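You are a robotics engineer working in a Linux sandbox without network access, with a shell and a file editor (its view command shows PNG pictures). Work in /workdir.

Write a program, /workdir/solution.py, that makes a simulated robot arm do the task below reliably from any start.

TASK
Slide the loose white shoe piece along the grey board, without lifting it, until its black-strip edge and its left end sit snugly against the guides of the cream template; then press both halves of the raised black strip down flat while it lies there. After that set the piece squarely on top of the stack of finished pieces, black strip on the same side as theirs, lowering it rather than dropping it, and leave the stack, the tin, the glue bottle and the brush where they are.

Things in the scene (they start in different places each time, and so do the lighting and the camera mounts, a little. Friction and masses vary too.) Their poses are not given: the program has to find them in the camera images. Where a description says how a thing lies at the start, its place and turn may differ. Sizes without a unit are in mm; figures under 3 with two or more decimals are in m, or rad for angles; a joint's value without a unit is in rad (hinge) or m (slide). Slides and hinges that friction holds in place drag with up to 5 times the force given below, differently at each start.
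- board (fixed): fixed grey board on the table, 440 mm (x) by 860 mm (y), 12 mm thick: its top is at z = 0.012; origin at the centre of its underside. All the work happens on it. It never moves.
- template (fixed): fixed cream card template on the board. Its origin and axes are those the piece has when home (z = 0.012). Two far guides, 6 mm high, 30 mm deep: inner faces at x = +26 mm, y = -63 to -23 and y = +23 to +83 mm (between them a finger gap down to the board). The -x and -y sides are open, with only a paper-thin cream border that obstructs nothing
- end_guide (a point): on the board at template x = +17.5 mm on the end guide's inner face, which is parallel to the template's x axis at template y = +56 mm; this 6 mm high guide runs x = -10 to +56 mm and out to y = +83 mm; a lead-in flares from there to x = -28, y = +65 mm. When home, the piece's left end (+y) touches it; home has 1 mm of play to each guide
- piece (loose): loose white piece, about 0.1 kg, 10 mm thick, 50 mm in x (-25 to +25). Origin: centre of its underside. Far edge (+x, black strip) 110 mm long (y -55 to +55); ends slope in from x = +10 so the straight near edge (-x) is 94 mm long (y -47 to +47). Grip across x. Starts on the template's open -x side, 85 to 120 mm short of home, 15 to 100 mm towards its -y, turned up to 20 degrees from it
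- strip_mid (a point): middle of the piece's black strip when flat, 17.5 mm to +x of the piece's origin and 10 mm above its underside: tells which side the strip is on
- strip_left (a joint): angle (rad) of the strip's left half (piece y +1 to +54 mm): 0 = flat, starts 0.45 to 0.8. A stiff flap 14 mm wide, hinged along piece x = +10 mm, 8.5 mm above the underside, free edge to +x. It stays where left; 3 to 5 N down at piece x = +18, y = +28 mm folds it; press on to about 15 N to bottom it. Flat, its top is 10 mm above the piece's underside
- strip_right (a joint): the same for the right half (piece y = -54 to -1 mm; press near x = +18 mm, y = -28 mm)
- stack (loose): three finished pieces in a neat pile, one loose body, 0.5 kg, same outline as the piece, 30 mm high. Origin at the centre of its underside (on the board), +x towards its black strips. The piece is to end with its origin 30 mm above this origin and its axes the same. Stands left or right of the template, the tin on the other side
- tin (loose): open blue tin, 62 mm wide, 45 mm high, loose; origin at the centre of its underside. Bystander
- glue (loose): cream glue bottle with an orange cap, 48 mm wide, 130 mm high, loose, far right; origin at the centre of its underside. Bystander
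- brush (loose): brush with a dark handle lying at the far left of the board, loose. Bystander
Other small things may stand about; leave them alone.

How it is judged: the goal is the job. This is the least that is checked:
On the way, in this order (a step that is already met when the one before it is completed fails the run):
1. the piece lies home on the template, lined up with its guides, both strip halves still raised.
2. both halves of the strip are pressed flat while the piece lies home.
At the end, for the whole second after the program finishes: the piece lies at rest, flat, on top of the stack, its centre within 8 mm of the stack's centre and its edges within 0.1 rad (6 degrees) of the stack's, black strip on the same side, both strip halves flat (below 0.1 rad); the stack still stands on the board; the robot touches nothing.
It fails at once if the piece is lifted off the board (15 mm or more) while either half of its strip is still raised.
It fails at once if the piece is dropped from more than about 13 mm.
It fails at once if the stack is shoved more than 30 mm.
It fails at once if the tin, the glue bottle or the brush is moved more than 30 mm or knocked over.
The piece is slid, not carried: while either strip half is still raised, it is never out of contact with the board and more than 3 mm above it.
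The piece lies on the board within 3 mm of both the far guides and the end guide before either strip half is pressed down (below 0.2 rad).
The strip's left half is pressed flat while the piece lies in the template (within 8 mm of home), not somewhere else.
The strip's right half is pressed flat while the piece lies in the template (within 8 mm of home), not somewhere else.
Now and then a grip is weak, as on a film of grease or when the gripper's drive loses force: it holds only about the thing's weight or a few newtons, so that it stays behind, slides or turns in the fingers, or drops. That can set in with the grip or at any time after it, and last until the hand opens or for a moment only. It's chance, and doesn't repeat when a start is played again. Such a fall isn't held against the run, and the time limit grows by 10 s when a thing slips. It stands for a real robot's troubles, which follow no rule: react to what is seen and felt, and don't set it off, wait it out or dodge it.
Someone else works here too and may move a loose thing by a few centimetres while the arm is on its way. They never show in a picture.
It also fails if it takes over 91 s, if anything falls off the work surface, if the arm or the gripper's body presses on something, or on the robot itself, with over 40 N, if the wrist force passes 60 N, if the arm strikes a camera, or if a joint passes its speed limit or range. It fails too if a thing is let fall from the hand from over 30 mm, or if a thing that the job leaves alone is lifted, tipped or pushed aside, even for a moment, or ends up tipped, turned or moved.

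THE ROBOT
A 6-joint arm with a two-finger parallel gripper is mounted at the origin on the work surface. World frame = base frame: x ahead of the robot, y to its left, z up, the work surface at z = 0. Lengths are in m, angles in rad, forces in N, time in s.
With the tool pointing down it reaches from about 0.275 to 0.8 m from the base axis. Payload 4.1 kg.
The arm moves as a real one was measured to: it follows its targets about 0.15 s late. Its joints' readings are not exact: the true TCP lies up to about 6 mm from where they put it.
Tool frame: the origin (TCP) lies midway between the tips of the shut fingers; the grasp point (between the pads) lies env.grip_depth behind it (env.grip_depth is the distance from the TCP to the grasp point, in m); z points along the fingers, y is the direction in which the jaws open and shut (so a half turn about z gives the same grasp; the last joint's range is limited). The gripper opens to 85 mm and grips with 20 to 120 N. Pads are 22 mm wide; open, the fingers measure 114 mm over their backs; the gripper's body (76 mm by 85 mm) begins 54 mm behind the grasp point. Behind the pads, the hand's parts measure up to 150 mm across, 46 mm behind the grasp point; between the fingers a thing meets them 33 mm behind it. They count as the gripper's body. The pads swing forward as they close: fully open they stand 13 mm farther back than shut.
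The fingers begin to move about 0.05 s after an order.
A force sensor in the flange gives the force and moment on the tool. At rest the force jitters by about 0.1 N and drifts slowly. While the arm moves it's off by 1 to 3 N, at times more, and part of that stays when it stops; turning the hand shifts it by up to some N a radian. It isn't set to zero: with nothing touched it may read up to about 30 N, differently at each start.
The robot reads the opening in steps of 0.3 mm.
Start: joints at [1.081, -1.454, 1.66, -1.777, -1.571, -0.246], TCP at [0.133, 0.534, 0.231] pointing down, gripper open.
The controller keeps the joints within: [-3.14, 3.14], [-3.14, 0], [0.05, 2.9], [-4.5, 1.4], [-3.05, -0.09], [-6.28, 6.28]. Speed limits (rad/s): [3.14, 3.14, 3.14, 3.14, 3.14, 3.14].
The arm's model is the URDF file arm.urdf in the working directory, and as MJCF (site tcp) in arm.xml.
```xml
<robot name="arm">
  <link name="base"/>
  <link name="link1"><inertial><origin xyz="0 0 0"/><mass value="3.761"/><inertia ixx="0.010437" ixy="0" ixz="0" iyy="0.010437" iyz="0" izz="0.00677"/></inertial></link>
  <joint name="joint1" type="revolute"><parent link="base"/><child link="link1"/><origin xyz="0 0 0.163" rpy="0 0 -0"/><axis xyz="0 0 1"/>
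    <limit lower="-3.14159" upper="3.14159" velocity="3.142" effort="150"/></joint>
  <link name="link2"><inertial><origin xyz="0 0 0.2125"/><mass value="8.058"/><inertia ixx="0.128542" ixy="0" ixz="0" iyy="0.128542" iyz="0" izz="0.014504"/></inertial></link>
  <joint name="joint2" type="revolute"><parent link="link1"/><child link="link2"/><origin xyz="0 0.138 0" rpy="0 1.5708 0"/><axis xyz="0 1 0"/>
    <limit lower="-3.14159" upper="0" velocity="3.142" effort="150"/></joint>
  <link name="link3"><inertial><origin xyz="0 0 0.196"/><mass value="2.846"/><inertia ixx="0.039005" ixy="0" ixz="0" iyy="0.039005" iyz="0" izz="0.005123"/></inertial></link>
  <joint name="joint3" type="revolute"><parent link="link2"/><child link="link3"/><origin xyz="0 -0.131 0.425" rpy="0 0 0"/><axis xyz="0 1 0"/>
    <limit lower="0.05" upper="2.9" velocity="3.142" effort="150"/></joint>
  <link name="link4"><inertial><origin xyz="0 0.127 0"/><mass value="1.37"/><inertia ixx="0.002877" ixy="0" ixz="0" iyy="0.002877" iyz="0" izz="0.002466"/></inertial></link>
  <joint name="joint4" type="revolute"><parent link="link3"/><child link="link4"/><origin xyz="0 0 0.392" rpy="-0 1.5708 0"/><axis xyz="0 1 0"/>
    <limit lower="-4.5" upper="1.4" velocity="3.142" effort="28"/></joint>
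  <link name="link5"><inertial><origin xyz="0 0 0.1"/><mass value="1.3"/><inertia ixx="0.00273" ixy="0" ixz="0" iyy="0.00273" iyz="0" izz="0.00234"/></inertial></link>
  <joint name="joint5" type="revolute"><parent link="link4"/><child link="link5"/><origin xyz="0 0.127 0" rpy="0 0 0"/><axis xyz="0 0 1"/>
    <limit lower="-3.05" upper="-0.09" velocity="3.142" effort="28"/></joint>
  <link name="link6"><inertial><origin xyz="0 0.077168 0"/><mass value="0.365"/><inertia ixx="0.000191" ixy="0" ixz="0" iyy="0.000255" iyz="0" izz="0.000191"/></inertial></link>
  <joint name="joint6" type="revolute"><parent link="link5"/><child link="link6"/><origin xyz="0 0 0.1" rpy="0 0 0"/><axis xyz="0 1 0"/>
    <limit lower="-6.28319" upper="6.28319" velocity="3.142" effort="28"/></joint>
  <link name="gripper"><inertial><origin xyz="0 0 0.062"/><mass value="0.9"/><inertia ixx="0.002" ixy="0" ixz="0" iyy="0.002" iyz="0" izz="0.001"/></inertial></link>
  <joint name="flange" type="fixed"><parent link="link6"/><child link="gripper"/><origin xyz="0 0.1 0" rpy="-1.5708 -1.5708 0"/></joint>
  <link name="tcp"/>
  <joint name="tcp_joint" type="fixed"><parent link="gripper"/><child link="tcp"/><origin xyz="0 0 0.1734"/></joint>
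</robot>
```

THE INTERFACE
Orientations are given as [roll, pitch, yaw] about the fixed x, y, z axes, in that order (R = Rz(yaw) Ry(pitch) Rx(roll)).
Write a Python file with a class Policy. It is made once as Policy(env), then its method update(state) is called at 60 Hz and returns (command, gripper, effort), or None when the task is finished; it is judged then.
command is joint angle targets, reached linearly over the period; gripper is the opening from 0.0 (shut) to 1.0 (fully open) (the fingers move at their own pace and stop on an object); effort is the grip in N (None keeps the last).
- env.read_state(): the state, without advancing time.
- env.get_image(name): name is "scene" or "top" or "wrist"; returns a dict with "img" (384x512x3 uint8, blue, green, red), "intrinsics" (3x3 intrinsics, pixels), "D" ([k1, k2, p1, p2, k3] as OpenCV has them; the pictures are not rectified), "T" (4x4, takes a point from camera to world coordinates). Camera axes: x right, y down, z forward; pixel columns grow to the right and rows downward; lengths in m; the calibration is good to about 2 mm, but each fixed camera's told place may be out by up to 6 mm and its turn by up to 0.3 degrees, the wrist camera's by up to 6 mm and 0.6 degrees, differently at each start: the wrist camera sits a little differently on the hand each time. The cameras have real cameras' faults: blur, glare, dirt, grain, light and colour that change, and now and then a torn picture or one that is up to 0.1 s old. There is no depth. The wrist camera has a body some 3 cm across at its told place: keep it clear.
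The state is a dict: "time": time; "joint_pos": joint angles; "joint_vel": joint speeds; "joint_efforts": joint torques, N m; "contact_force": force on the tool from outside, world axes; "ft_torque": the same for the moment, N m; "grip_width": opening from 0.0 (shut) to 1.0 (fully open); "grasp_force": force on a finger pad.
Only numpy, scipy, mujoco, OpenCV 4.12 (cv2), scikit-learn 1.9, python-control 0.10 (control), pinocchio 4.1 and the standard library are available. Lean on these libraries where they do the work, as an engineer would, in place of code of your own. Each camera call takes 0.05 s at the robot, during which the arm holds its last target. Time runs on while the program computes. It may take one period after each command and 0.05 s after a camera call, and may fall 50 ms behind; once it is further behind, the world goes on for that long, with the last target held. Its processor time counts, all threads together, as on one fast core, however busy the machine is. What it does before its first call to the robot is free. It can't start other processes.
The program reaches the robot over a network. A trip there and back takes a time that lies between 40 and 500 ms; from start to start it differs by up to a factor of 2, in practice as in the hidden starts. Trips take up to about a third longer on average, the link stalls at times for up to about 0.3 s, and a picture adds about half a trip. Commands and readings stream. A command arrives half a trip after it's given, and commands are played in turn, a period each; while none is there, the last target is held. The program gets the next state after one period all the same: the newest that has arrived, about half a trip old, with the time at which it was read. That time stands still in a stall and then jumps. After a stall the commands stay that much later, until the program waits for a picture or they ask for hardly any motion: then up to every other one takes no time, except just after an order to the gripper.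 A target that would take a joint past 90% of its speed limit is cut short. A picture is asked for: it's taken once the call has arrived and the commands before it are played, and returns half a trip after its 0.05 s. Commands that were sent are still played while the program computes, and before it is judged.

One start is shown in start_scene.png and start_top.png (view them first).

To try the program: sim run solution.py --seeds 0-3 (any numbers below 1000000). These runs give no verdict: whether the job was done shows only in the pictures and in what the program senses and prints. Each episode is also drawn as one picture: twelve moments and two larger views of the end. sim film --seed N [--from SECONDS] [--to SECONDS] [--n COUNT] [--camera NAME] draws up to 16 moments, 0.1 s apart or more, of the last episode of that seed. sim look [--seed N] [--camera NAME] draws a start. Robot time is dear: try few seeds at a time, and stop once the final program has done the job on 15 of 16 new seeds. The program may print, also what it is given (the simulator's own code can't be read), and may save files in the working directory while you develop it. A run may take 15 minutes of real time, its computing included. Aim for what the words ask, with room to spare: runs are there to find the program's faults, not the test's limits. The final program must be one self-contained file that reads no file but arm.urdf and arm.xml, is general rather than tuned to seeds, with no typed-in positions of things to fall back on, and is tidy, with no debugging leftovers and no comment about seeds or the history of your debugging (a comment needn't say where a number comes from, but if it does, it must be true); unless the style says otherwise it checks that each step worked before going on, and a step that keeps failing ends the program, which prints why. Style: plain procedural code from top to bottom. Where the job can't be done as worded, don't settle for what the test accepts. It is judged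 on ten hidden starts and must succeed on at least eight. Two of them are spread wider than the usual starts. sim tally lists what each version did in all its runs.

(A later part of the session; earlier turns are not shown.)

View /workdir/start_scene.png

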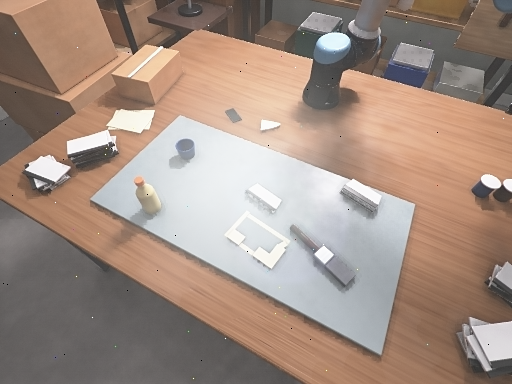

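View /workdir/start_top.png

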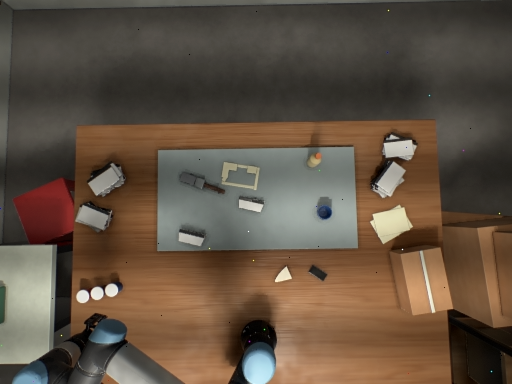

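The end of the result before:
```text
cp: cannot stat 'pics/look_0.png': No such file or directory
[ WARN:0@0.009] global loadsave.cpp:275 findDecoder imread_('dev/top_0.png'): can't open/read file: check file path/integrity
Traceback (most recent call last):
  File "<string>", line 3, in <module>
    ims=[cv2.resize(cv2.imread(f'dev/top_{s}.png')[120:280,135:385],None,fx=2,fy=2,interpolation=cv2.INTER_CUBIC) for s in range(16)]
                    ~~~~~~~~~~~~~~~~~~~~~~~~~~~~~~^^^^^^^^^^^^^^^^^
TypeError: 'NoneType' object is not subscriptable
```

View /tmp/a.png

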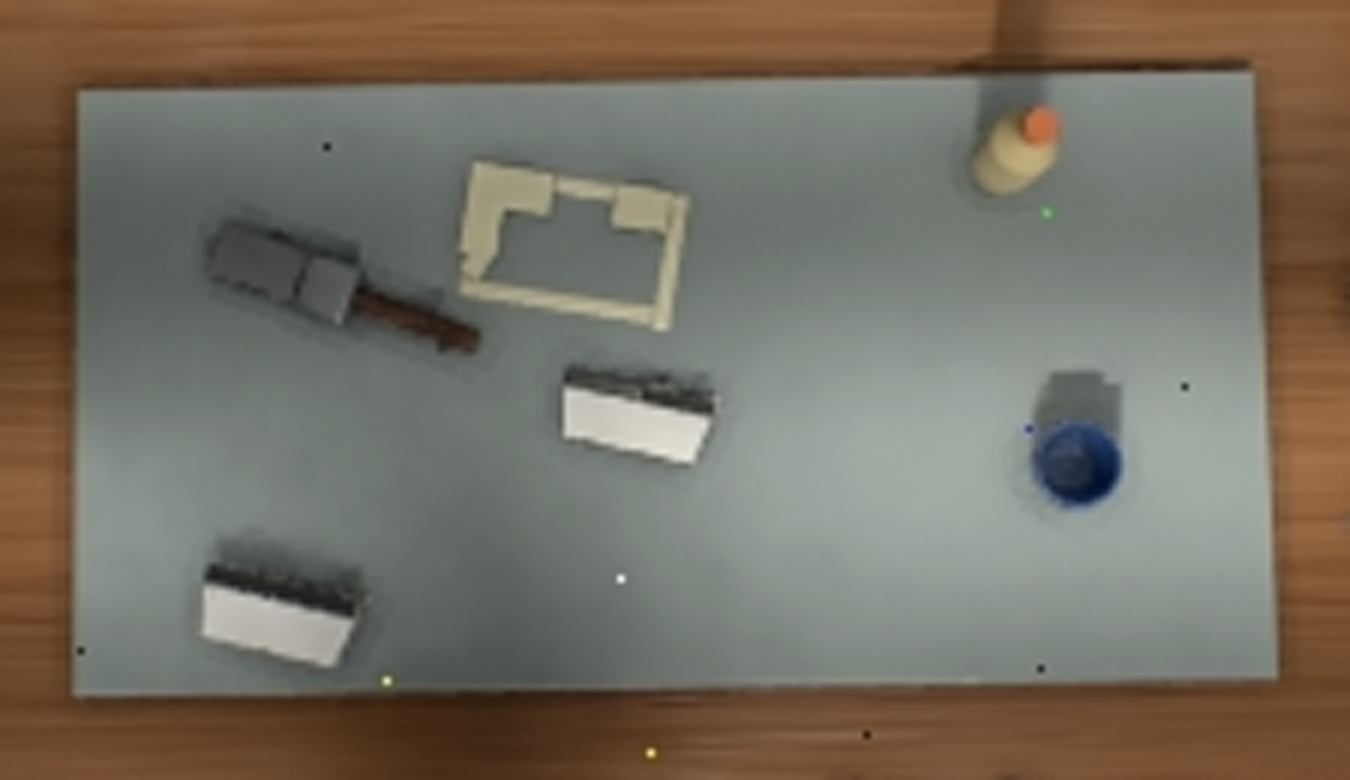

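```bash
cd /workdir; ls -la pics; rm dev/top_*; python -c "
import cv2,numpy as np
ims=[cv2.resize(cv2.imread(f'pics/look_{s+2}.png')[120:280,135:385],None,fx=2,fy=2,interpolation=cv2.INTER_CUBIC) for s in range(16)]
cv2.imwrite('/tmp/a.png',np.vstack([np.hstack(ims[i*4:i*4+4]) for i in range(4)]))"
```

View /tmp/a.png

```text
total 5272
drwxr-xr-x 2 agent agent    4096 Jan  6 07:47 .
drwxr-xr-x 4 agent agent    4096 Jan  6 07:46 ..
-rw-r--r-- 1 agent agent 1144401 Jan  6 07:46 film_1_0.png
-rw-r--r-- 1 agent agent  192094 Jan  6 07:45 look_1.png
-rw-r--r-- 1 agent agent  165943 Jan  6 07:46 look_10.png
-rw-r--r-- 1 agent agent  401960 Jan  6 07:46 look_11.png
-rw-r--r-- 1 agent agent  258711 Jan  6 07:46 look_12.png
-rw-r--r-- 1 agent agent  225092 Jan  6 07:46 look_13.png
-rw-r--r-- 1 agent agent  256758 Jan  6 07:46 look_14.png
-rw-r--r-- 1 agent agent  334913 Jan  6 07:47 look_15.png
-rw-r--r-- 1 agent agent  241017 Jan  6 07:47 look_16.png
-rw-r--r-- 1 agent agent  232612 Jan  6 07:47 look_17.png
-rw-r--r-- 1 agent agent  200132 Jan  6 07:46 look_2.png
-rw-r--r-- 1 agent agent  200090 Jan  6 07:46 look_3.png
-rw-r--r-- 1 agent agent  315189 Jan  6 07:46 look_4.png
-rw-r--r-- 1 agent agent  251729 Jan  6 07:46 look_5.png
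-rw-r--r-- 1 agent agent  200905 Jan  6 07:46 look_6.png
-rw-r--r-- 1 agent agent  198905 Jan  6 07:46 look_7.png
-rw-r--r-- 1 agent agent  341828 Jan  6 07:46 look_8.png
-rw-r--r-- 1 agent agent  198509 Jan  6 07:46 look_9.png
```

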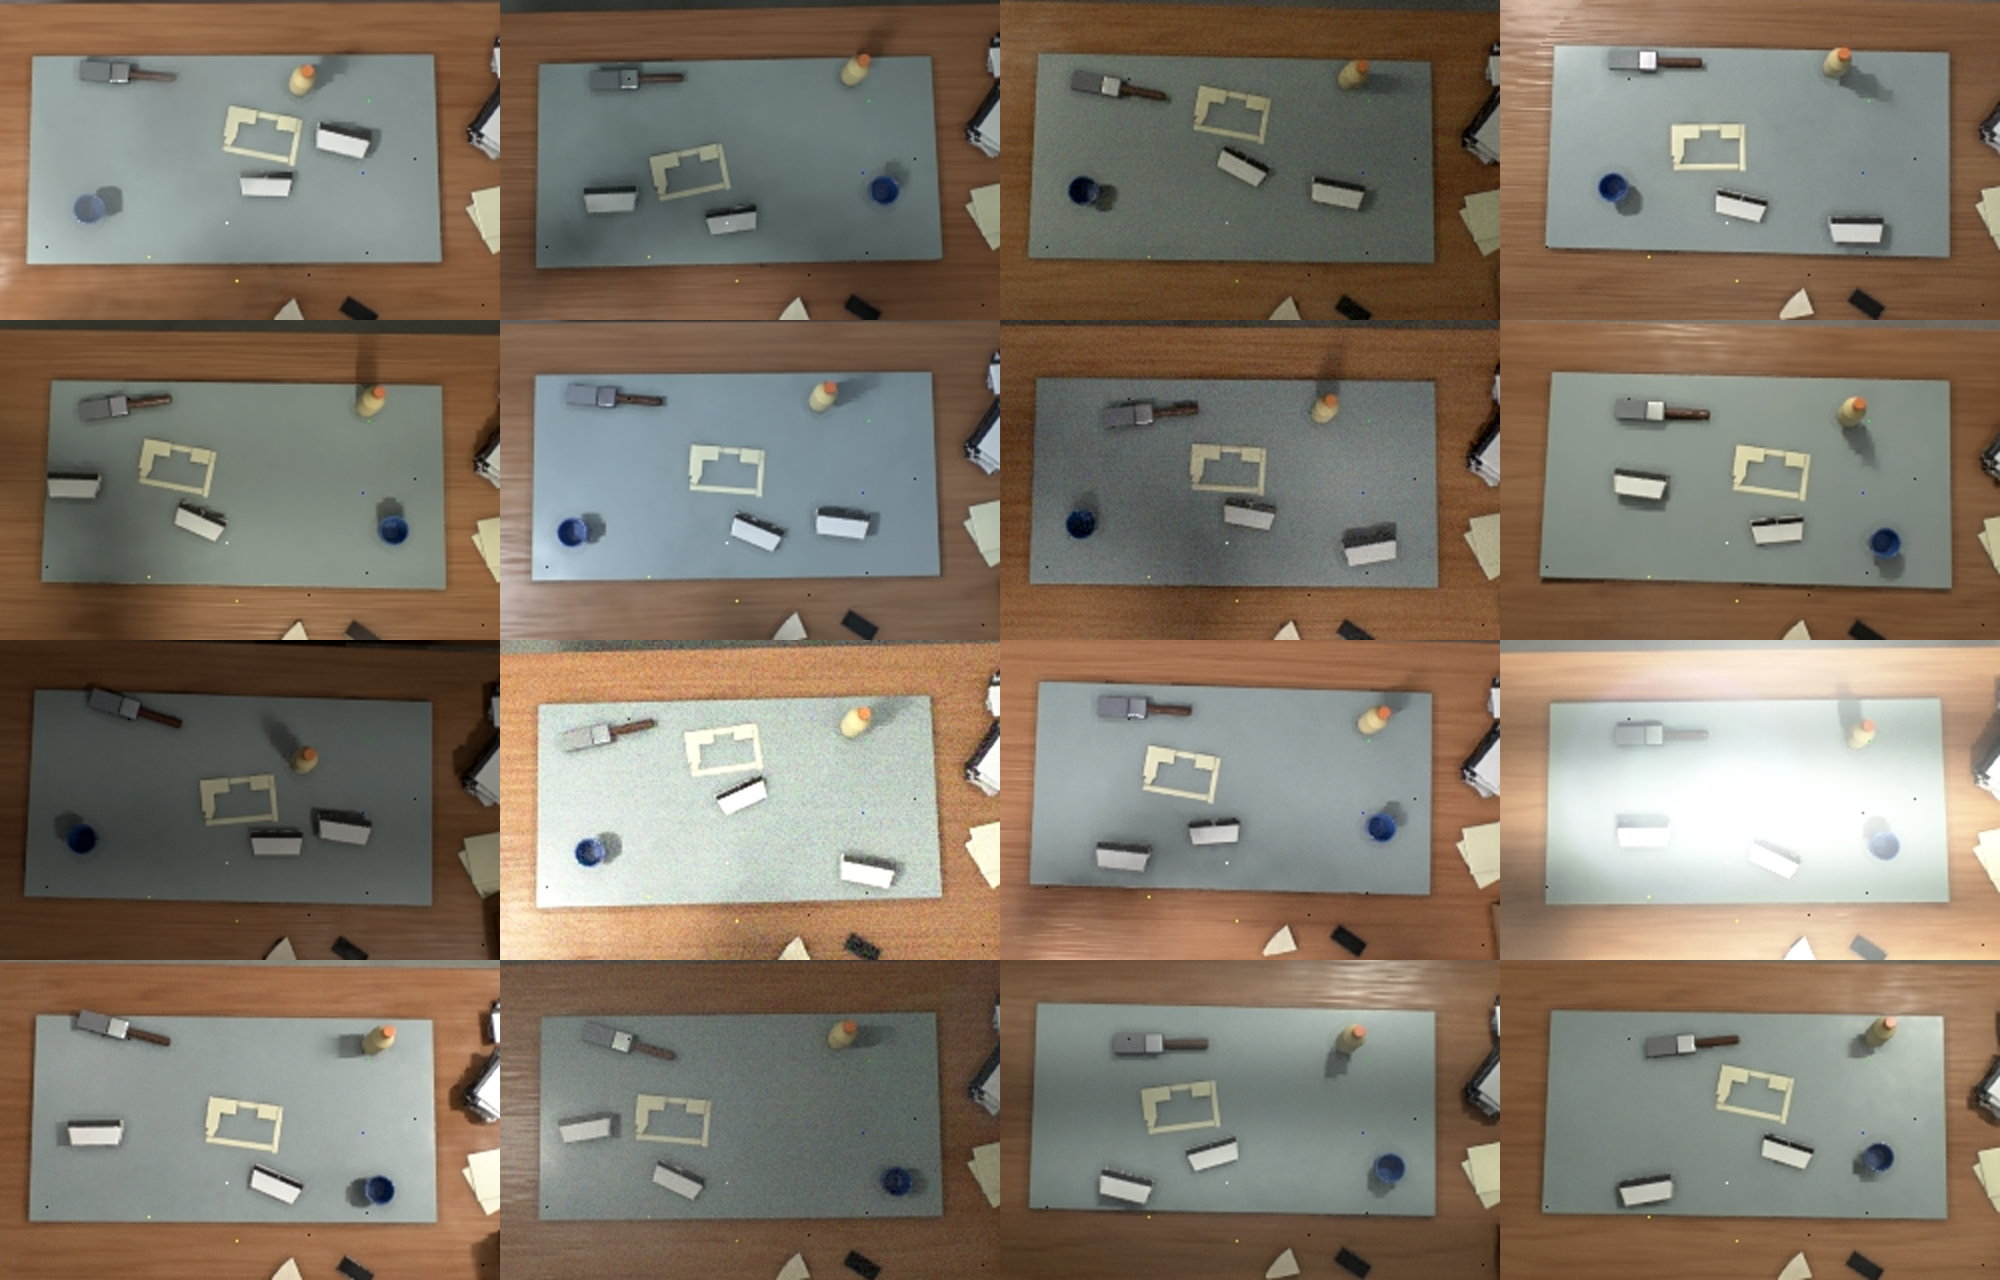

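```bash
cd /workdir; cat > dev/probe1.py <<'E'
import numpy as np, mujoco, pickle, time
from scipy.spatial.transform import Rotation as Rot
np.set_printoptions(precision=4,suppress=True)
m=mujoco.MjModel.from_xml_path('arm.xml'); d=mujoco.MjData(m)
def fk(q):
    d.qpos[:]=q; mujoco.mj_kinematics(m,d); T=np.eye(4);T[:3,:3]=d.site_xmat[0].reshape(3,3);T[:3,3]=d.site_xpos[0];return T
def ik(p,q):
    c,s=np.cos(p[3]),np.sin(p[3]); R=np.array([[-s,c,0],[c,s,0],[0,0,-1.]])
    q=q.copy(); J=np.zeros((6,6))
    for i in range(20):
        T=fk(q); e=np.r_[p[:3]-T[:3,3],Rot.from_matrix(R@T[:3,:3].T).as_rotvec()]
        if abs(e).max()<1e-6:break
        mujoco.mj_comPos(m,d); mujoco.mj_jacSite(m,d,J[:3],J[3:],0); q+=np.linalg.solve(J,e)
    return q
class Policy:
    def __init__(s,env):
        s.env=env; s.g=s.run()
    def move(s,p,T,g=1.0):
        p=np.array(p,float);p0=s.p.copy();n=int(T*60)
        for i in range(1,n+1):
            u=i/n;u=u**3*(10-15*u+6*u*u); s.p=p0+(p-p0)*u; s.q=ik(s.p,s.q); yield s.q,g,None
    def snap(s,n):
        im=s.env.get_image(n); im['q']=s.q.copy(); im['st']=s.env.read_state(); im['name']=n; s.ims.append(im)
    def run(s):
        st=s.env.read_state(); s.q=np.array(st['joint_pos']); T=fk(s.q); s.p=np.r_[T[:3,3],np.arctan2(T[1,1],T[0,1])]; s.ims=[];s.log=[]
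        s.snap('top');s.snap('scene')
        for p,t in [([.52,0,.32,-np.pi/2],2.5),([.58,-.07,.2,0],1.5)]:
            yield from s.move(p,t); yield from s.move(p,.6); s.snap('wrist')
        s.snap('top');s.snap('scene')
        if abs(s.ims[0]['T'][0,3]-0.4989)<1e-4:
            for p,t in [([.62,-.09,.1,0],1),([.62,-.09,.06,0],1),([.54,-.09,.1,0],1),([.54,-.09,.05,0],1),([.54,.1,.05,0],1.3)]:
                yield from s.move(p,t); yield from s.move(p,.6); s.snap('wrist')
            for g in (0.8,0.6,0.3,0):
                yield from s.move(p,.8,g); s.snap('wrist')
            yield from s.move([.54,.1,.022,0],1,0); yield from s.move(s.p,.6,0)
            f0=s.st['contact_force'].copy()
            while s.st['contact_force'][2]-f0[2]<15 and s.p[2]>0:
                s.p[2]-=0.004/60; s.q=ik(s.p,s.q); yield s.q,0,None
            yield from s.move(s.p,1,0); s.snap('wrist')
            yield from s.move(s.p+[0,0,.008,0],.5,0)
            yield from s.move(s.p,1,0.8)
            while s.st['contact_force'][2]-f0[2]<10 and s.p[2]>-0.01:
                s.p[2]-=0.004/60; s.q=ik(s.p,s.q); yield s.q,0.8,None
            yield from s.move(s.p,1,0.8); s.snap('wrist')
            yield from s.move(s.p+[0,0,.02,0],.5,0.8)
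        pickle.dump((s.ims,s.log),open('dev/p1_%.4f.pkl'%s.ims[0]['T'][0,3],'wb'));print(s.ims[0]['T'][0,3])
    def update(s,st):
        s.st=st
        if hasattr(s,'log'): s.log.append((st,s.p.copy(),fk(st['joint_pos'])[:3,3]))
        return next(s.g,None)
E
sim run dev/probe1.py --seeds 0; sim run dev/probe1.py --seeds 8,9,11; ls dev
```

```text
seed 0: ran (33.62 s)
  peaks (forces smoothed over 0.04 s; joint_speed as a share of its limit): {'wrist_N': 54.22, 'joint_speed': 0.64}
  printed:
    0.4989218358400439
seed 0 drawn, picture: /workdir/pics/film_2_0.png
1 run
seed 8: ran (7.36 s)
  peaks (forces smoothed over 0.04 s; joint_speed as a share of its limit): {'wrist_N': 2.28, 'joint_speed': 0.64}
  printed:
    0.513368687940517
seed 9: ran (7.38 s)
  peaks (forces smoothed over 0.04 s; joint_speed as a share of its limit): {'wrist_N': 0.95, 'joint_speed': 0.64}
  printed:
    0.49178174242001244
seed 11: ran (7.63 s)
  peaks (forces smoothed over 0.04 s; joint_speed as a share of its limit): {'wrist_N': 0.76, 'joint_speed': 0.64}
  printed:
    0.48837742502403764
seed 8 drawn, picture: /workdir/pics/film_5_8.png
seed 9 drawn, picture: /workdir/pics/film_5_9.png
seed 11 drawn, picture: /workdir/pics/film_5_11.png
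3 run
p1_0.4884.pkl
p1_0.4918.pkl
p1_0.4989.pkl
p1_0.5134.pkl
probe0.py
probe1.py
```

```bash
cd /workdir; cat > dev/v.py <<'E'
import pickle,cv2,numpy as np
np.set_printoptions(precision=2,suppress=True,linewidth=200)
def mont(ims,n,fn):
    ims=list(ims)
    while len(ims)%n: ims.append(ims[0]*0)
    cv2.imwrite(fn,np.vstack([np.hstack(ims[i:i+n]) for i in range(0,len(ims),n)]))
if __name__=='__main__':
    ims,log=pickle.load(open('dev/p1_0.4989.pkl','rb'))
    mont([i['img'] for i in ims[1:]],4,'/tmp/a.png')
    mont([i['img'] for f in ['0.5134','0.4918','0.4884'] for i in pickle.load(open(f'dev/p1_{f}.pkl','rb'))[0][1:5]],4,'/tmp/b.png')
    f0=log[0][0]['contact_force']
    for k,(st,p,x) in enumerate(log):
        if st['time']>22 and k%5==0: print('%.2f'%st['time'],p[2]*1e3,x*1e3,st['contact_force']-f0,round(st['grip_width'],3),round(st['grasp_force'],1))
E
python dev/v.py
```

View /tmp/a.png

View /tmp/b.png

```text
22.05 19.80000000000001 [540.   100.01  20.88] [-3.07  0.8   0.83] 0.0 0.0
22.13 19.46666666666668 [540.   100.    20.55] [-2.91  0.62  0.42] 0.0 0.0
22.15 19.13333333333335 [539.99 100.    20.48] [-3.   0.8  0.3] 0.0 0.0
22.15 18.80000000000002 [539.99 100.    20.48] [-3.   0.8  0.3] 0.0 0.0
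22.38 18.466666666666686 [540.   100.    19.67] [-2.71  0.88  0.26] 0.0 0.0
22.47 18.133333333333354 [539.99 100.01  19.57] [-2.84  0.93  0.14] 0.0 0.0
22.52 17.800000000000026 [540.01 100.    19.49] [-2.61  0.94  0.24] 0.0 0.0
22.62 17.466666666666693 [540.01 100.    19.21] [-2.65  0.56  0.1 ] 0.0 0.0
22.72 17.13333333333336 [540.   100.01  18.87] [-2.5   0.42 -0.11] 0.0 0.0
22.80 16.80000000000003 [540.   100.    18.55] [-2.36  1.01 -0.14] 0.0 0.0
22.88 16.4666666666667 [540.   100.    18.21] [-2.45  1.19  0.04] 0.0 0.0
22.97 16.13333333333337 [540.01 100.    17.89] [-2.66  0.32  0.07] 0.0 0.0
23.04 15.800000000000036 [540.   100.    17.58] [-2.49  0.2   0.37] 0.0 0.0
23.12 15.466666666666704 [540.   100.    17.25] [-2.74  0.02  0.62] 0.0 0.0
23.22 15.133333333333374 [540.   100.    16.89] [-2.91  0.56  0.19] 0.0 0.0
23.30 14.800000000000042 [540.   100.    16.55] [-2.79  0.62  0.24] 0.0 0.0
23.37 14.466666666666711 [540.   100.    16.28] [-2.71  0.62  0.34] 0.0 0.0
23.47 14.133333333333379 [540.   100.    15.88] [-2.9   0.41  0.16] 0.0 0.0
23.54 13.800000000000049 [540.   100.    15.59] [-2.68  0.68  0.37] 0.0 0.0
23.63 13.466666666666717 [540.03 100.    15.28] [-5.25 -0.12  5.6 ] -0.0 2.8
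23.72 13.133333333333386 [540.08 100.    15.21] [-9.09 -0.1  12.3 ] -0.0 6.1
23.78 12.86666666666672 [540.12 100.    15.16] [-11.53  -0.3   17.47] -0.0 8.7
23.88 12.86666666666672 [540.18  99.99  15.09] [-15.45  -0.44  24.84] -0.0 12.2
23.97 12.86666666666672 [540.22  99.99  15.01] [-19.42  -0.38  31.13] -0.0 15.7
24.04 12.86666666666672 [540.26 100.    14.95] [-22.41  -0.56  36.77] -0.0 18.6
24.06 12.86666666666672 [540.27  99.99  14.94] [-23.07  -0.72  37.99] -0.0 19.3
24.06 12.86666666666672 [540.27  99.99  14.94] [-23.07  -0.72  37.99] -0.0 19.3
24.30 12.86666666666672 [540.33  99.99  14.84] [-27.89  -1.09  47.04] 0.0 23.7
24.36 12.86666666666672 [540.34  99.99  14.85] [-28.11  -0.95  47.11] 0.0 23.8
24.47 12.86666666666672 [540.34  99.99  14.85] [-28.17  -1.05  47.37] 0.0 23.8
24.50 12.86666666666672 [540.34 100.    14.85] [-28.19  -1.17  47.3 ] 0.0 23.8
24.62 12.86666666666672 [540.34  99.99  14.85] [-28.24  -0.83  47.32] 0.0 23.9
24.71 12.86666666666672 [540.34 100.    14.84] [-28.19  -1.13  47.32] 0.0 23.9
25.01 12.869483456790178 [540.34  99.99  14.84] [-28.48  -0.95  47.53] 0.0 23.9
25.10 13.33002666666672 [540.33  99.99  14.84] [-28.35  -1.23  47.37] 0.0 23.9
25.18 14.959458765432151 [540.34  99.99  14.85] [-28.26  -1.05  47.31] 0.0 23.8
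25.27 17.36518716049388 [540.32  99.99  14.89] [-26.12  -1.23  42.89] 0.0 21.7
25.35 19.562026666666718 [540.19 100.    15.07] [-17.78  -0.75  25.13] 0.0 12.8
25.43 20.712940246913636 [540.03 100.02  15.51] [-2.4   0.15 -0.43] 0.0 0.0
25.50 20.86666666666672 [540.01 100.01  16.59] [-2.65  0.26 -0.11] 0.0 0.0
25.60 20.86666666666672 [540.02 100.    18.76] [-2.29 -0.32 -0.42] 0.0 0.0
25.67 20.86666666666672 [540.04 100.    19.84] [-2.57  0.16 -0.06] 0.0 0.0
25.77 20.86666666666672 [540.03 100.01  20.6 ] [-2.69  0.25  0.57] 0.156 0.0
25.78 20.86666666666672 [540.04  99.99  20.65] [-2.64  0.48  0.49] 0.185 0.0
25.78 20.86666666666672 [540.04  99.99  20.65] [-2.64  0.48  0.49] 0.185 0.0
26.00 20.86666666666672 [540.01  99.99  20.86] [-2.7   0.29  0.37] 0.564 0.0
26.09 20.86666666666672 [540.   100.    20.86] [-2.76  0.11  0.27] 0.723 0.0
26.17 20.86666666666672 [540.   100.    20.86] [-2.89  0.24  0.47] 0.799 0.0
26.27 20.86666666666672 [540.   100.    20.87] [-2.81  0.03  0.31] 0.799 0.0
26.34 20.86666666666672 [540.   100.    20.86] [-2.79  0.06  0.17] 0.799 0.0
26.43 20.86666666666672 [540.   100.    20.86] [-2.79  0.21  0.2 ] 0.799 0.0
26.52 20.800000000000054 [540.   100.    20.87] [-2.93  0.25  0.27] 0.799 0.0
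26.58 20.466666666666722 [540.01  99.99  20.87] [-3.04  0.22  0.23] 0.799 0.0
26.68 20.133333333333393 [540.   100.    20.87] [-2.91  0.2   0.23] 0.799 0.0
26.77 19.80000000000006 [540.01  99.99  20.76] [-2.6  -0.17  0.09] 0.799 0.0
26.83 19.46666666666673 [540.01 100.    20.57] [-2.77 -0.18  0.38] 0.799 0.0
26.92 19.133333333333397 [540.   100.    20.29] [-2.84 -0.21  0.04] 0.799 0.0
26.92 18.800000000000068 [540.   100.    20.29] [-2.84 -0.21  0.04] 0.799 0.0
26.92 18.466666666666736 [540.   100.    20.29] [-2.84 -0.21  0.04] 0.799 0.0
27.18 18.133333333333404 [540.    99.99  19.43] [-2.4   0.14 -0.15] 0.799 0.0
27.26 17.80000000000007 [540.   100.    19.35] [-2.26  0.37 -0.33] 0.799 0.0
27.35 17.46666666666674 [540.01 100.    19.17] [-2.26  0.09 -0.49] 0.799 0.0
27.41 17.13333333333341 [540.   100.    18.98] [-2.26  0.17  0.03] 0.799 0.0
27.52 16.80000000000008 [540.   100.    18.57] [-2.22  0.64  0.23] 0.799 0.0
27.59 16.466666666666747 [540.01 100.    18.28] [-2.53  0.73  0.32] 0.799 0.0
27.68 16.133333333333415 [540.   100.    17.92] [-2.73  0.49 -0.4 ] 0.799 0.0
27.77 15.800000000000084 [540.   100.    17.59] [-2.71  0.41 -0.06] 0.799 0.0
27.85 15.466666666666754 [540.   100.01  17.25] [-3.36  0.41  0.06] 0.799 0.0
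27.93 15.133333333333422 [540.   100.    16.92] [-3.48  0.37  0.09] 0.799 0.0
28.02 14.800000000000091 [540.   100.    16.59] [-3.28  0.57 -0.03] 0.799 0.0
28.09 14.46666666666676 [540.   100.    16.29] [-2.93  0.48 -0.  ] 0.799 0.0
28.18 14.133333333333429 [540.   100.    15.92] [-3.14  0.43 -0.12] 0.799 0.0
28.26 13.800000000000097 [540.   100.    15.61] [-3.35  0.68 -0.3 ] 0.799 0.0
28.34 13.466666666666766 [540.   100.    15.28] [-2.91  0.59  0.27] 0.799 0.0
28.42 13.133333333333434 [540.   100.    14.98] [-3.04  0.59  0.41] 0.799 0.0
28.42 12.800000000000104 [540.   100.    14.98] [-3.04  0.59  0.41] 0.799 0.0
28.42 12.466666666666772 [540.   100.    14.98] [-3.04  0.59  0.41] 0.799 0.0
28.68 12.13333333333344 [539.99 100.01  13.95] [-2.1   0.63  0.11] 0.799 0.0
28.75 11.800000000000109 [540.   100.01  13.66] [-2.37  0.76 -0.  ] 0.799 0.0
28.83 11.466666666666777 [540.   100.    13.42] [-2.34  1.04 -0.21] 0.799 0.0
28.93 11.133333333333447 [540.   100.    13.08] [-2.38  0.74  0.13] 0.799 0.0
29.02 10.800000000000114 [540.   100.    12.77] [-2.31  0.82  0.47] 0.799 0.0
29.07 10.466666666666784 [540.   100.    12.55] [-2.21  0.44  0.06] 0.799 0.0
29.18 10.133333333333452 [540.   100.    12.15] [-2.55  0.14  0.14] 0.799 0.0
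29.27 9.800000000000122 [540.   100.01  11.78] [-2.46  0.16  0.02] 0.799 0.0
29.34 9.46666666666679 [540.   100.    11.48] [-2.56  0.45  0.24] 0.799 0.0
29.43 9.133333333333459 [540.01 100.    11.15] [-2.66  0.33 -0.12] 0.799 0.0
29.52 8.800000000000127 [540.   100.    10.78] [-2.81  0.48 -0.05] 0.799 0.0
29.60 8.466666666666796 [540.   100.    10.45] [-3.    0.3  -0.45] 0.799 0.0
29.68 8.133333333333464 [540.01 100.    10.12] [-2.55  0.43 -0.62] 0.799 0.0
29.77 7.800000000000133 [540.   100.01   9.78] [-2.5   0.61 -0.49] 0.799 0.0
29.85 7.466666666666802 [540.01 100.     9.46] [-2.32  0.94 -0.41] 0.799 0.0
29.93 7.1333333333334705 [540.   100.     9.12] [-2.81  0.88 -0.08] 0.799 0.0
30.00 6.800000000000139 [540.   100.     8.85] [-2.75  0.8  -0.28] 0.799 0.0
30.10 6.466666666666808 [540.   100.     8.45] [-2.63  0.32  0.24] 0.799 0.0
30.15 6.133333333333477 [540.   100.     8.25] [-2.97  0.49  1.9 ] 0.799 0.9
30.15 5.8000000000001455 [540.   100.     8.25] [-2.97  0.49  1.9 ] 0.799 0.9
30.33 5.533333333333481 [540.19  99.99   8.  ] [-9.98  0.35 13.64] 0.799 6.7
30.43 5.533333333333481 [540.29 100.     7.87] [-13.08  -0.1   19.35] 0.799 9.6
30.52 5.533333333333481 [540.33  99.99   7.78] [-16.71  -0.09  26.21] 0.799 13.0
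30.60 5.533333333333481 [540.37 100.     7.71] [-20.08  -0.27  33.05] 0.799 16.3
30.68 5.533333333333481 [540.42  99.99   7.64] [-23.71  -0.23  39.68] 0.799 19.7
30.77 5.533333333333481 [540.45  99.99   7.58] [-26.73  -0.34  45.37] 0.799 22.5
30.84 5.533333333333481 [540.46  99.98   7.57] [-27.46  -0.24  47.14] 0.799 23.3
30.93 5.533333333333481 [540.47  99.99   7.56] [-27.86  -0.37  47.71] 0.799 23.6
31.02 5.533333333333481 [540.47  99.99   7.56] [-27.97  -0.37  47.84] 0.799 23.7
31.10 5.533333333333481 [540.48  99.98   7.56] [-28.11  -0.32  48.16] 0.799 23.7
31.18 5.533333333333481 [540.48  99.98   7.56] [-28.12  -0.43  47.95] 0.799 23.7
31.27 5.533333333333481 [540.47  99.98   7.56] [-27.95  -0.5   47.92] 0.799 23.7
31.56 5.540375308642123 [540.47  99.99   7.55] [-28.02  -0.37  48.11] 0.799 23.7
31.65 6.691733333333481 [540.47  99.99   7.56] [-28.02  -0.59  47.93] 0.799 23.7
31.73 10.765313580247058 [540.47  99.99   7.56] [-27.96  -0.54  47.66] 0.799 23.6
31.80 16.77963456790138 [540.4   99.99   7.64] [-24.36  -0.63  39.83] 0.799 19.6
31.82 22.271733333333472 [540.37 100.     7.69] [-21.96  -0.36  34.88] 0.799 17.1
31.82 25.14901728395077 [540.37 100.     7.69] [-21.96  -0.36  34.88] 0.799 17.1
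```

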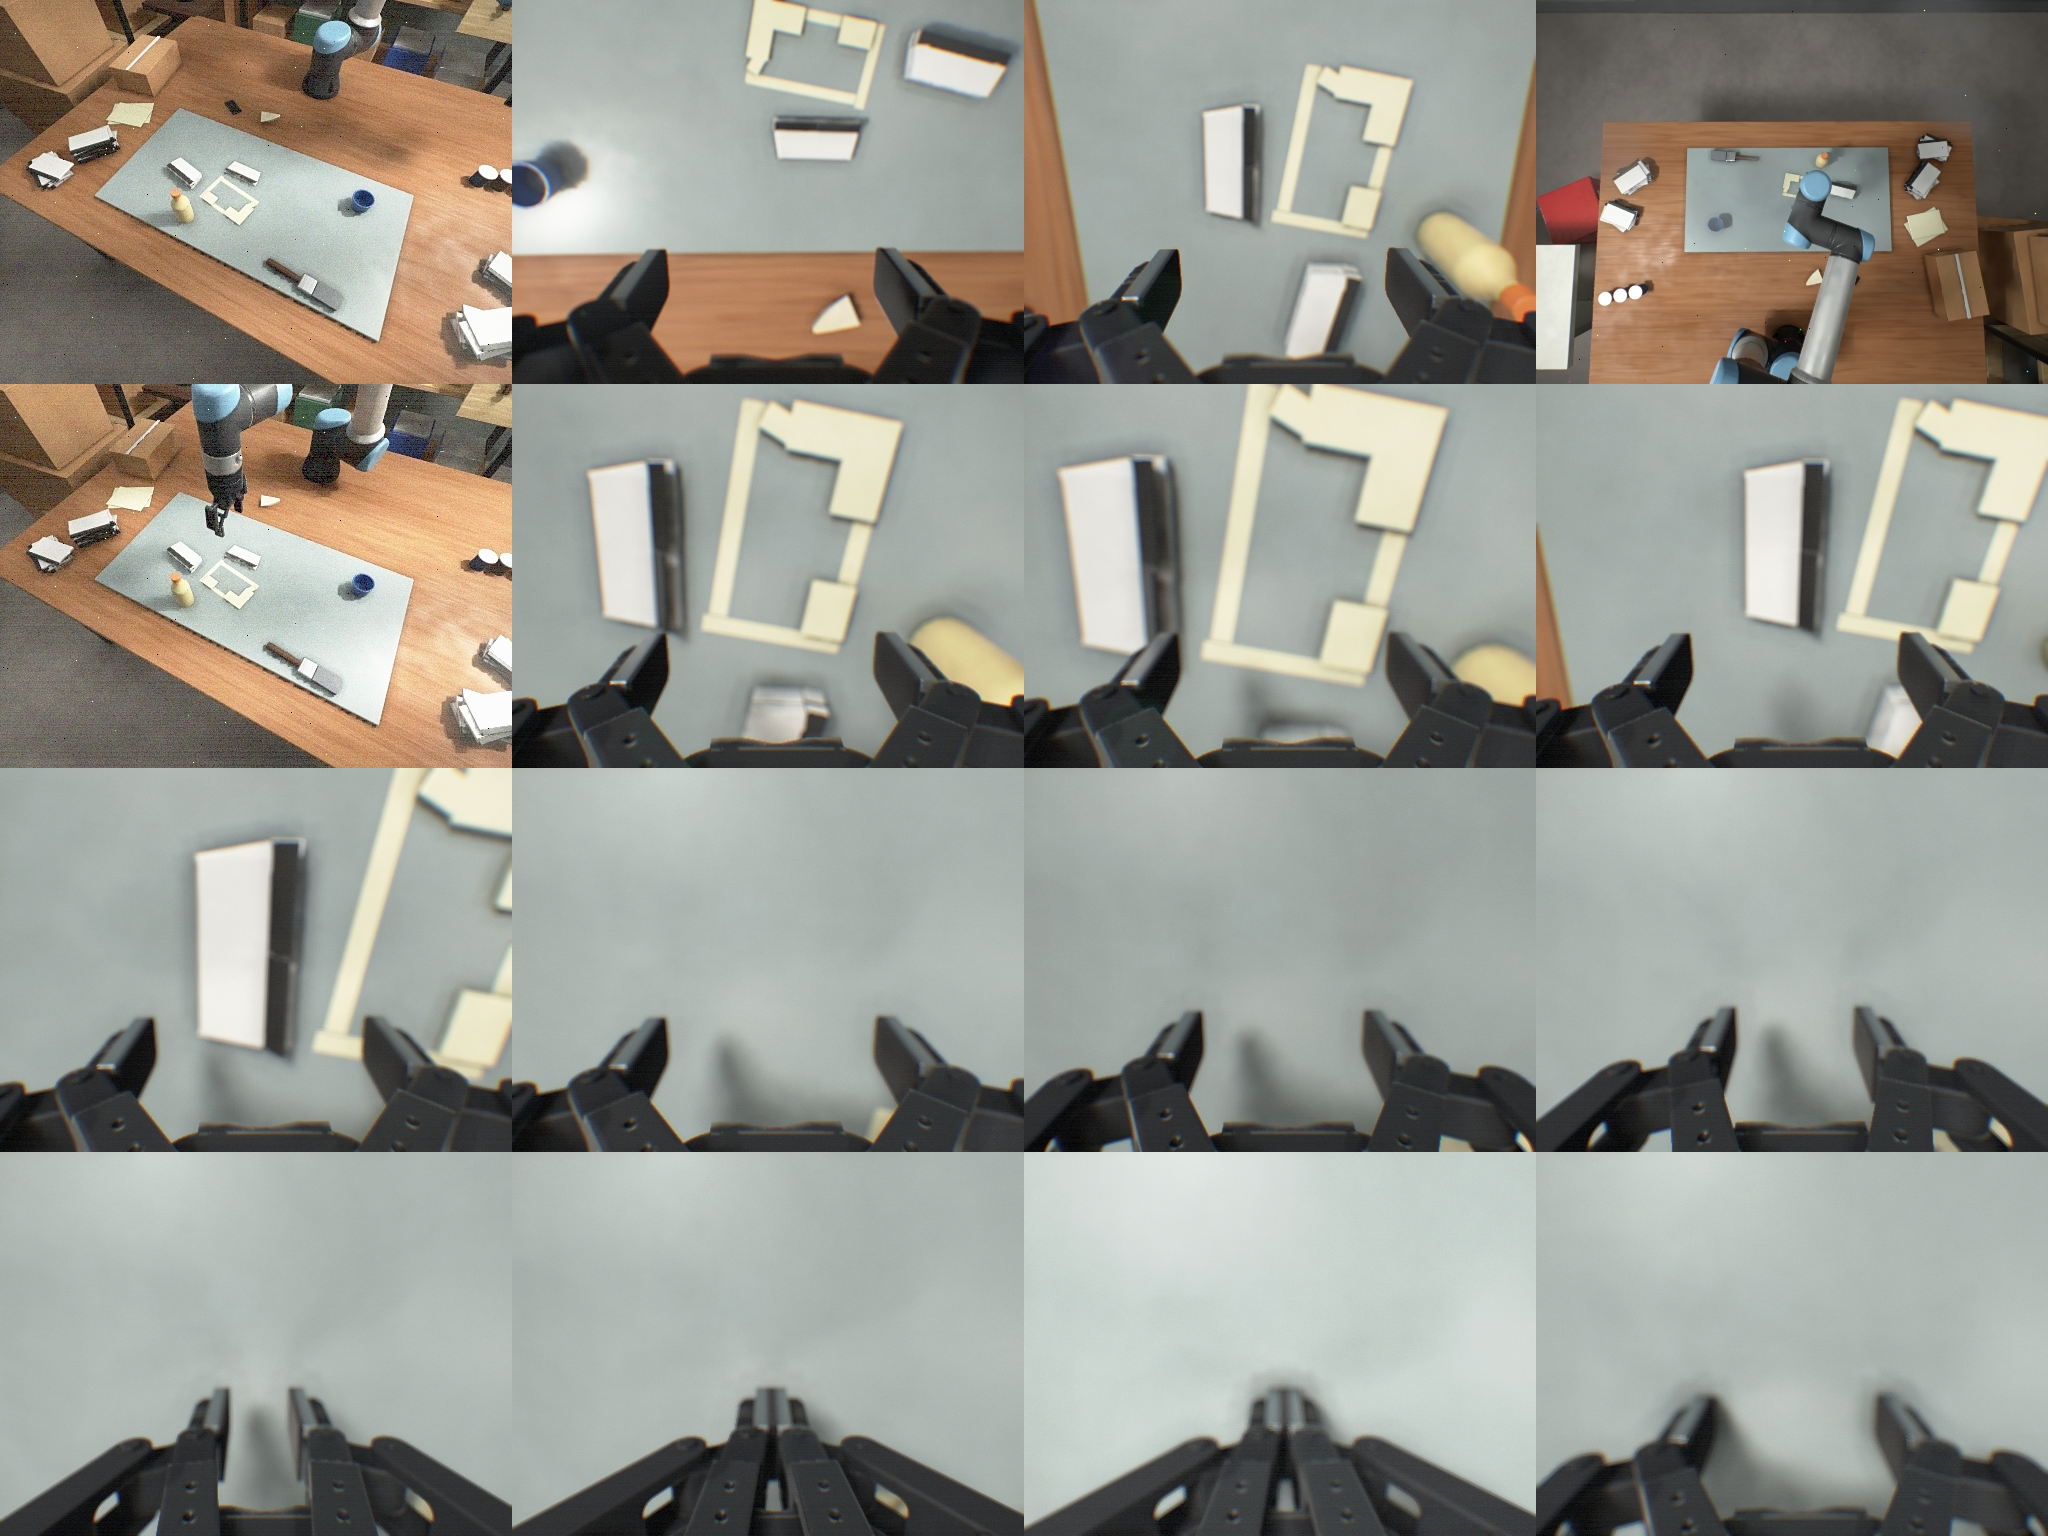

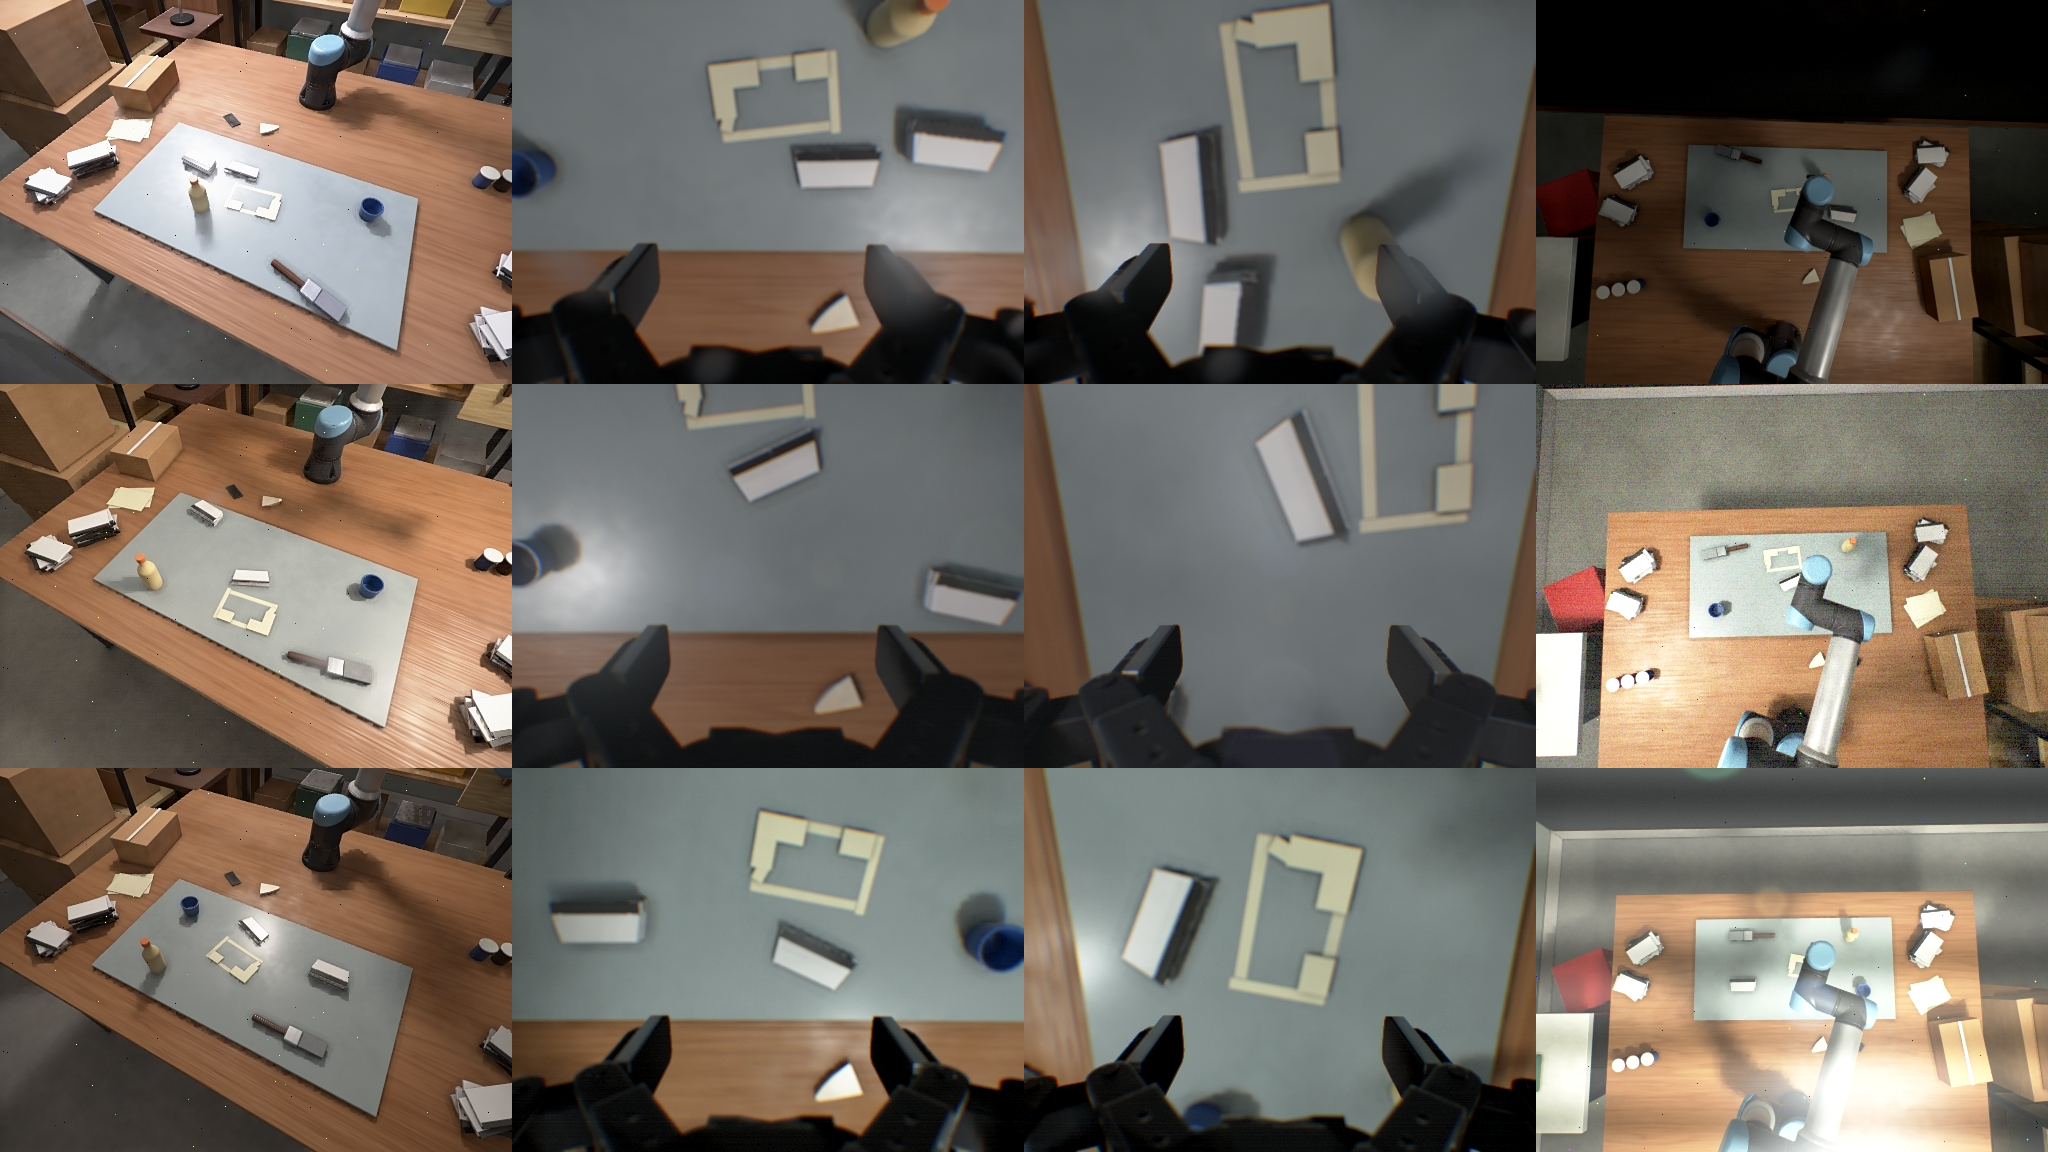

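```bash
cd /workdir; cat > dev/rect.py <<'E'
import sys; sys.path.insert(0,'dev')
from v import *
from probe1 import fk
np.set_printoptions(precision=4)
ims,log=pickle.load(open('dev/p1_0.4989.pkl','rb'))
for i in ims:
    if i['name']=='wrist': print((np.linalg.inv(fk(i['q']))@i['T'])[:3,2:].T.ravel(), i['D'][0], i['intrinsics'][0])
def proj(v,P):
    T=np.linalg.inv(v['T']); return cv2.projectPoints(P.reshape(-1,3),cv2.Rodrigues(T[:3,:3])[0],T[:3,3],v['intrinsics'],v['D'])[0].reshape(P.shape[:-1]+(2,)).astype('f4')
out=[]
for k in (6,7):
    v=ims[k]; x0,y0,a=.6445,-.076,-0.16
    X,Y=np.meshgrid(np.arange(-80,80,.2)/1e3,np.arange(100,-100,-.2)/1e3)
    P=np.dstack([x0+X*np.cos(a)-Y*np.sin(a),y0+X*np.sin(a)+Y*np.cos(a),X*0+.012])
    r=cv2.remap(v['img'],proj(v,P),None,cv2.INTER_CUBIC)
    for g in range(0,1000,50):
        r[g,::4]=(0,0,255) if g!=500 else 0
        if g<800:r[::4,g]=(0,0,255) if g!=400 else 0
    out.append(r)
mont(out,2,'/tmp/a.png')
E
python dev/rect.py
```

View /tmp/a.png

```text
[-0.2626 -0.0004  0.9649  0.0669  0.0007 -0.1427] 0.0232 [338.3467   0.     255.18  ]
[-0.2626 -0.0004  0.9649  0.0669  0.0007 -0.1427] 0.0232 [338.3467   0.     255.18  ]
[-0.2626 -0.0004  0.9649  0.0669  0.0007 -0.1427] 0.0232 [338.3467   0.     255.18  ]
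[-0.2626 -0.0004  0.9649  0.0669  0.0007 -0.1427] 0.0232 [338.3467   0.     255.18  ]
[-0.2626 -0.0004  0.9649  0.0669  0.0007 -0.1427] 0.0232 [338.3467   0.     255.18  ]
[-0.2626 -0.0004  0.9649  0.0669  0.0007 -0.1427] 0.0232 [338.3467   0.     255.18  ]
[-0.2626 -0.0004  0.9649  0.0669  0.0007 -0.1427] 0.0232 [338.3467   0.     255.18  ]
[-0.2626 -0.0004  0.9649  0.0669  0.0007 -0.1427] 0.0232 [338.3467   0.     255.18  ]
[-0.2626 -0.0004  0.9649  0.0669  0.0007 -0.1427] 0.0232 [338.3467   0.     255.18  ]
[-0.2626 -0.0004  0.9649  0.0669  0.0007 -0.1427] 0.0232 [338.3467   0.     255.18  ]
[-0.2626 -0.0004  0.9649  0.0669  0.0007 -0.1427] 0.0232 [338.3467   0.     255.18  ]
[-0.2633  0.002   0.9647  0.067   0.0007 -0.1446] 0.0232 [338.3467   0.     255.18  ]
[-0.2633  0.0023  0.9647  0.067   0.0008 -0.1447] 0.0232 [338.3467   0.     255.18  ]
```

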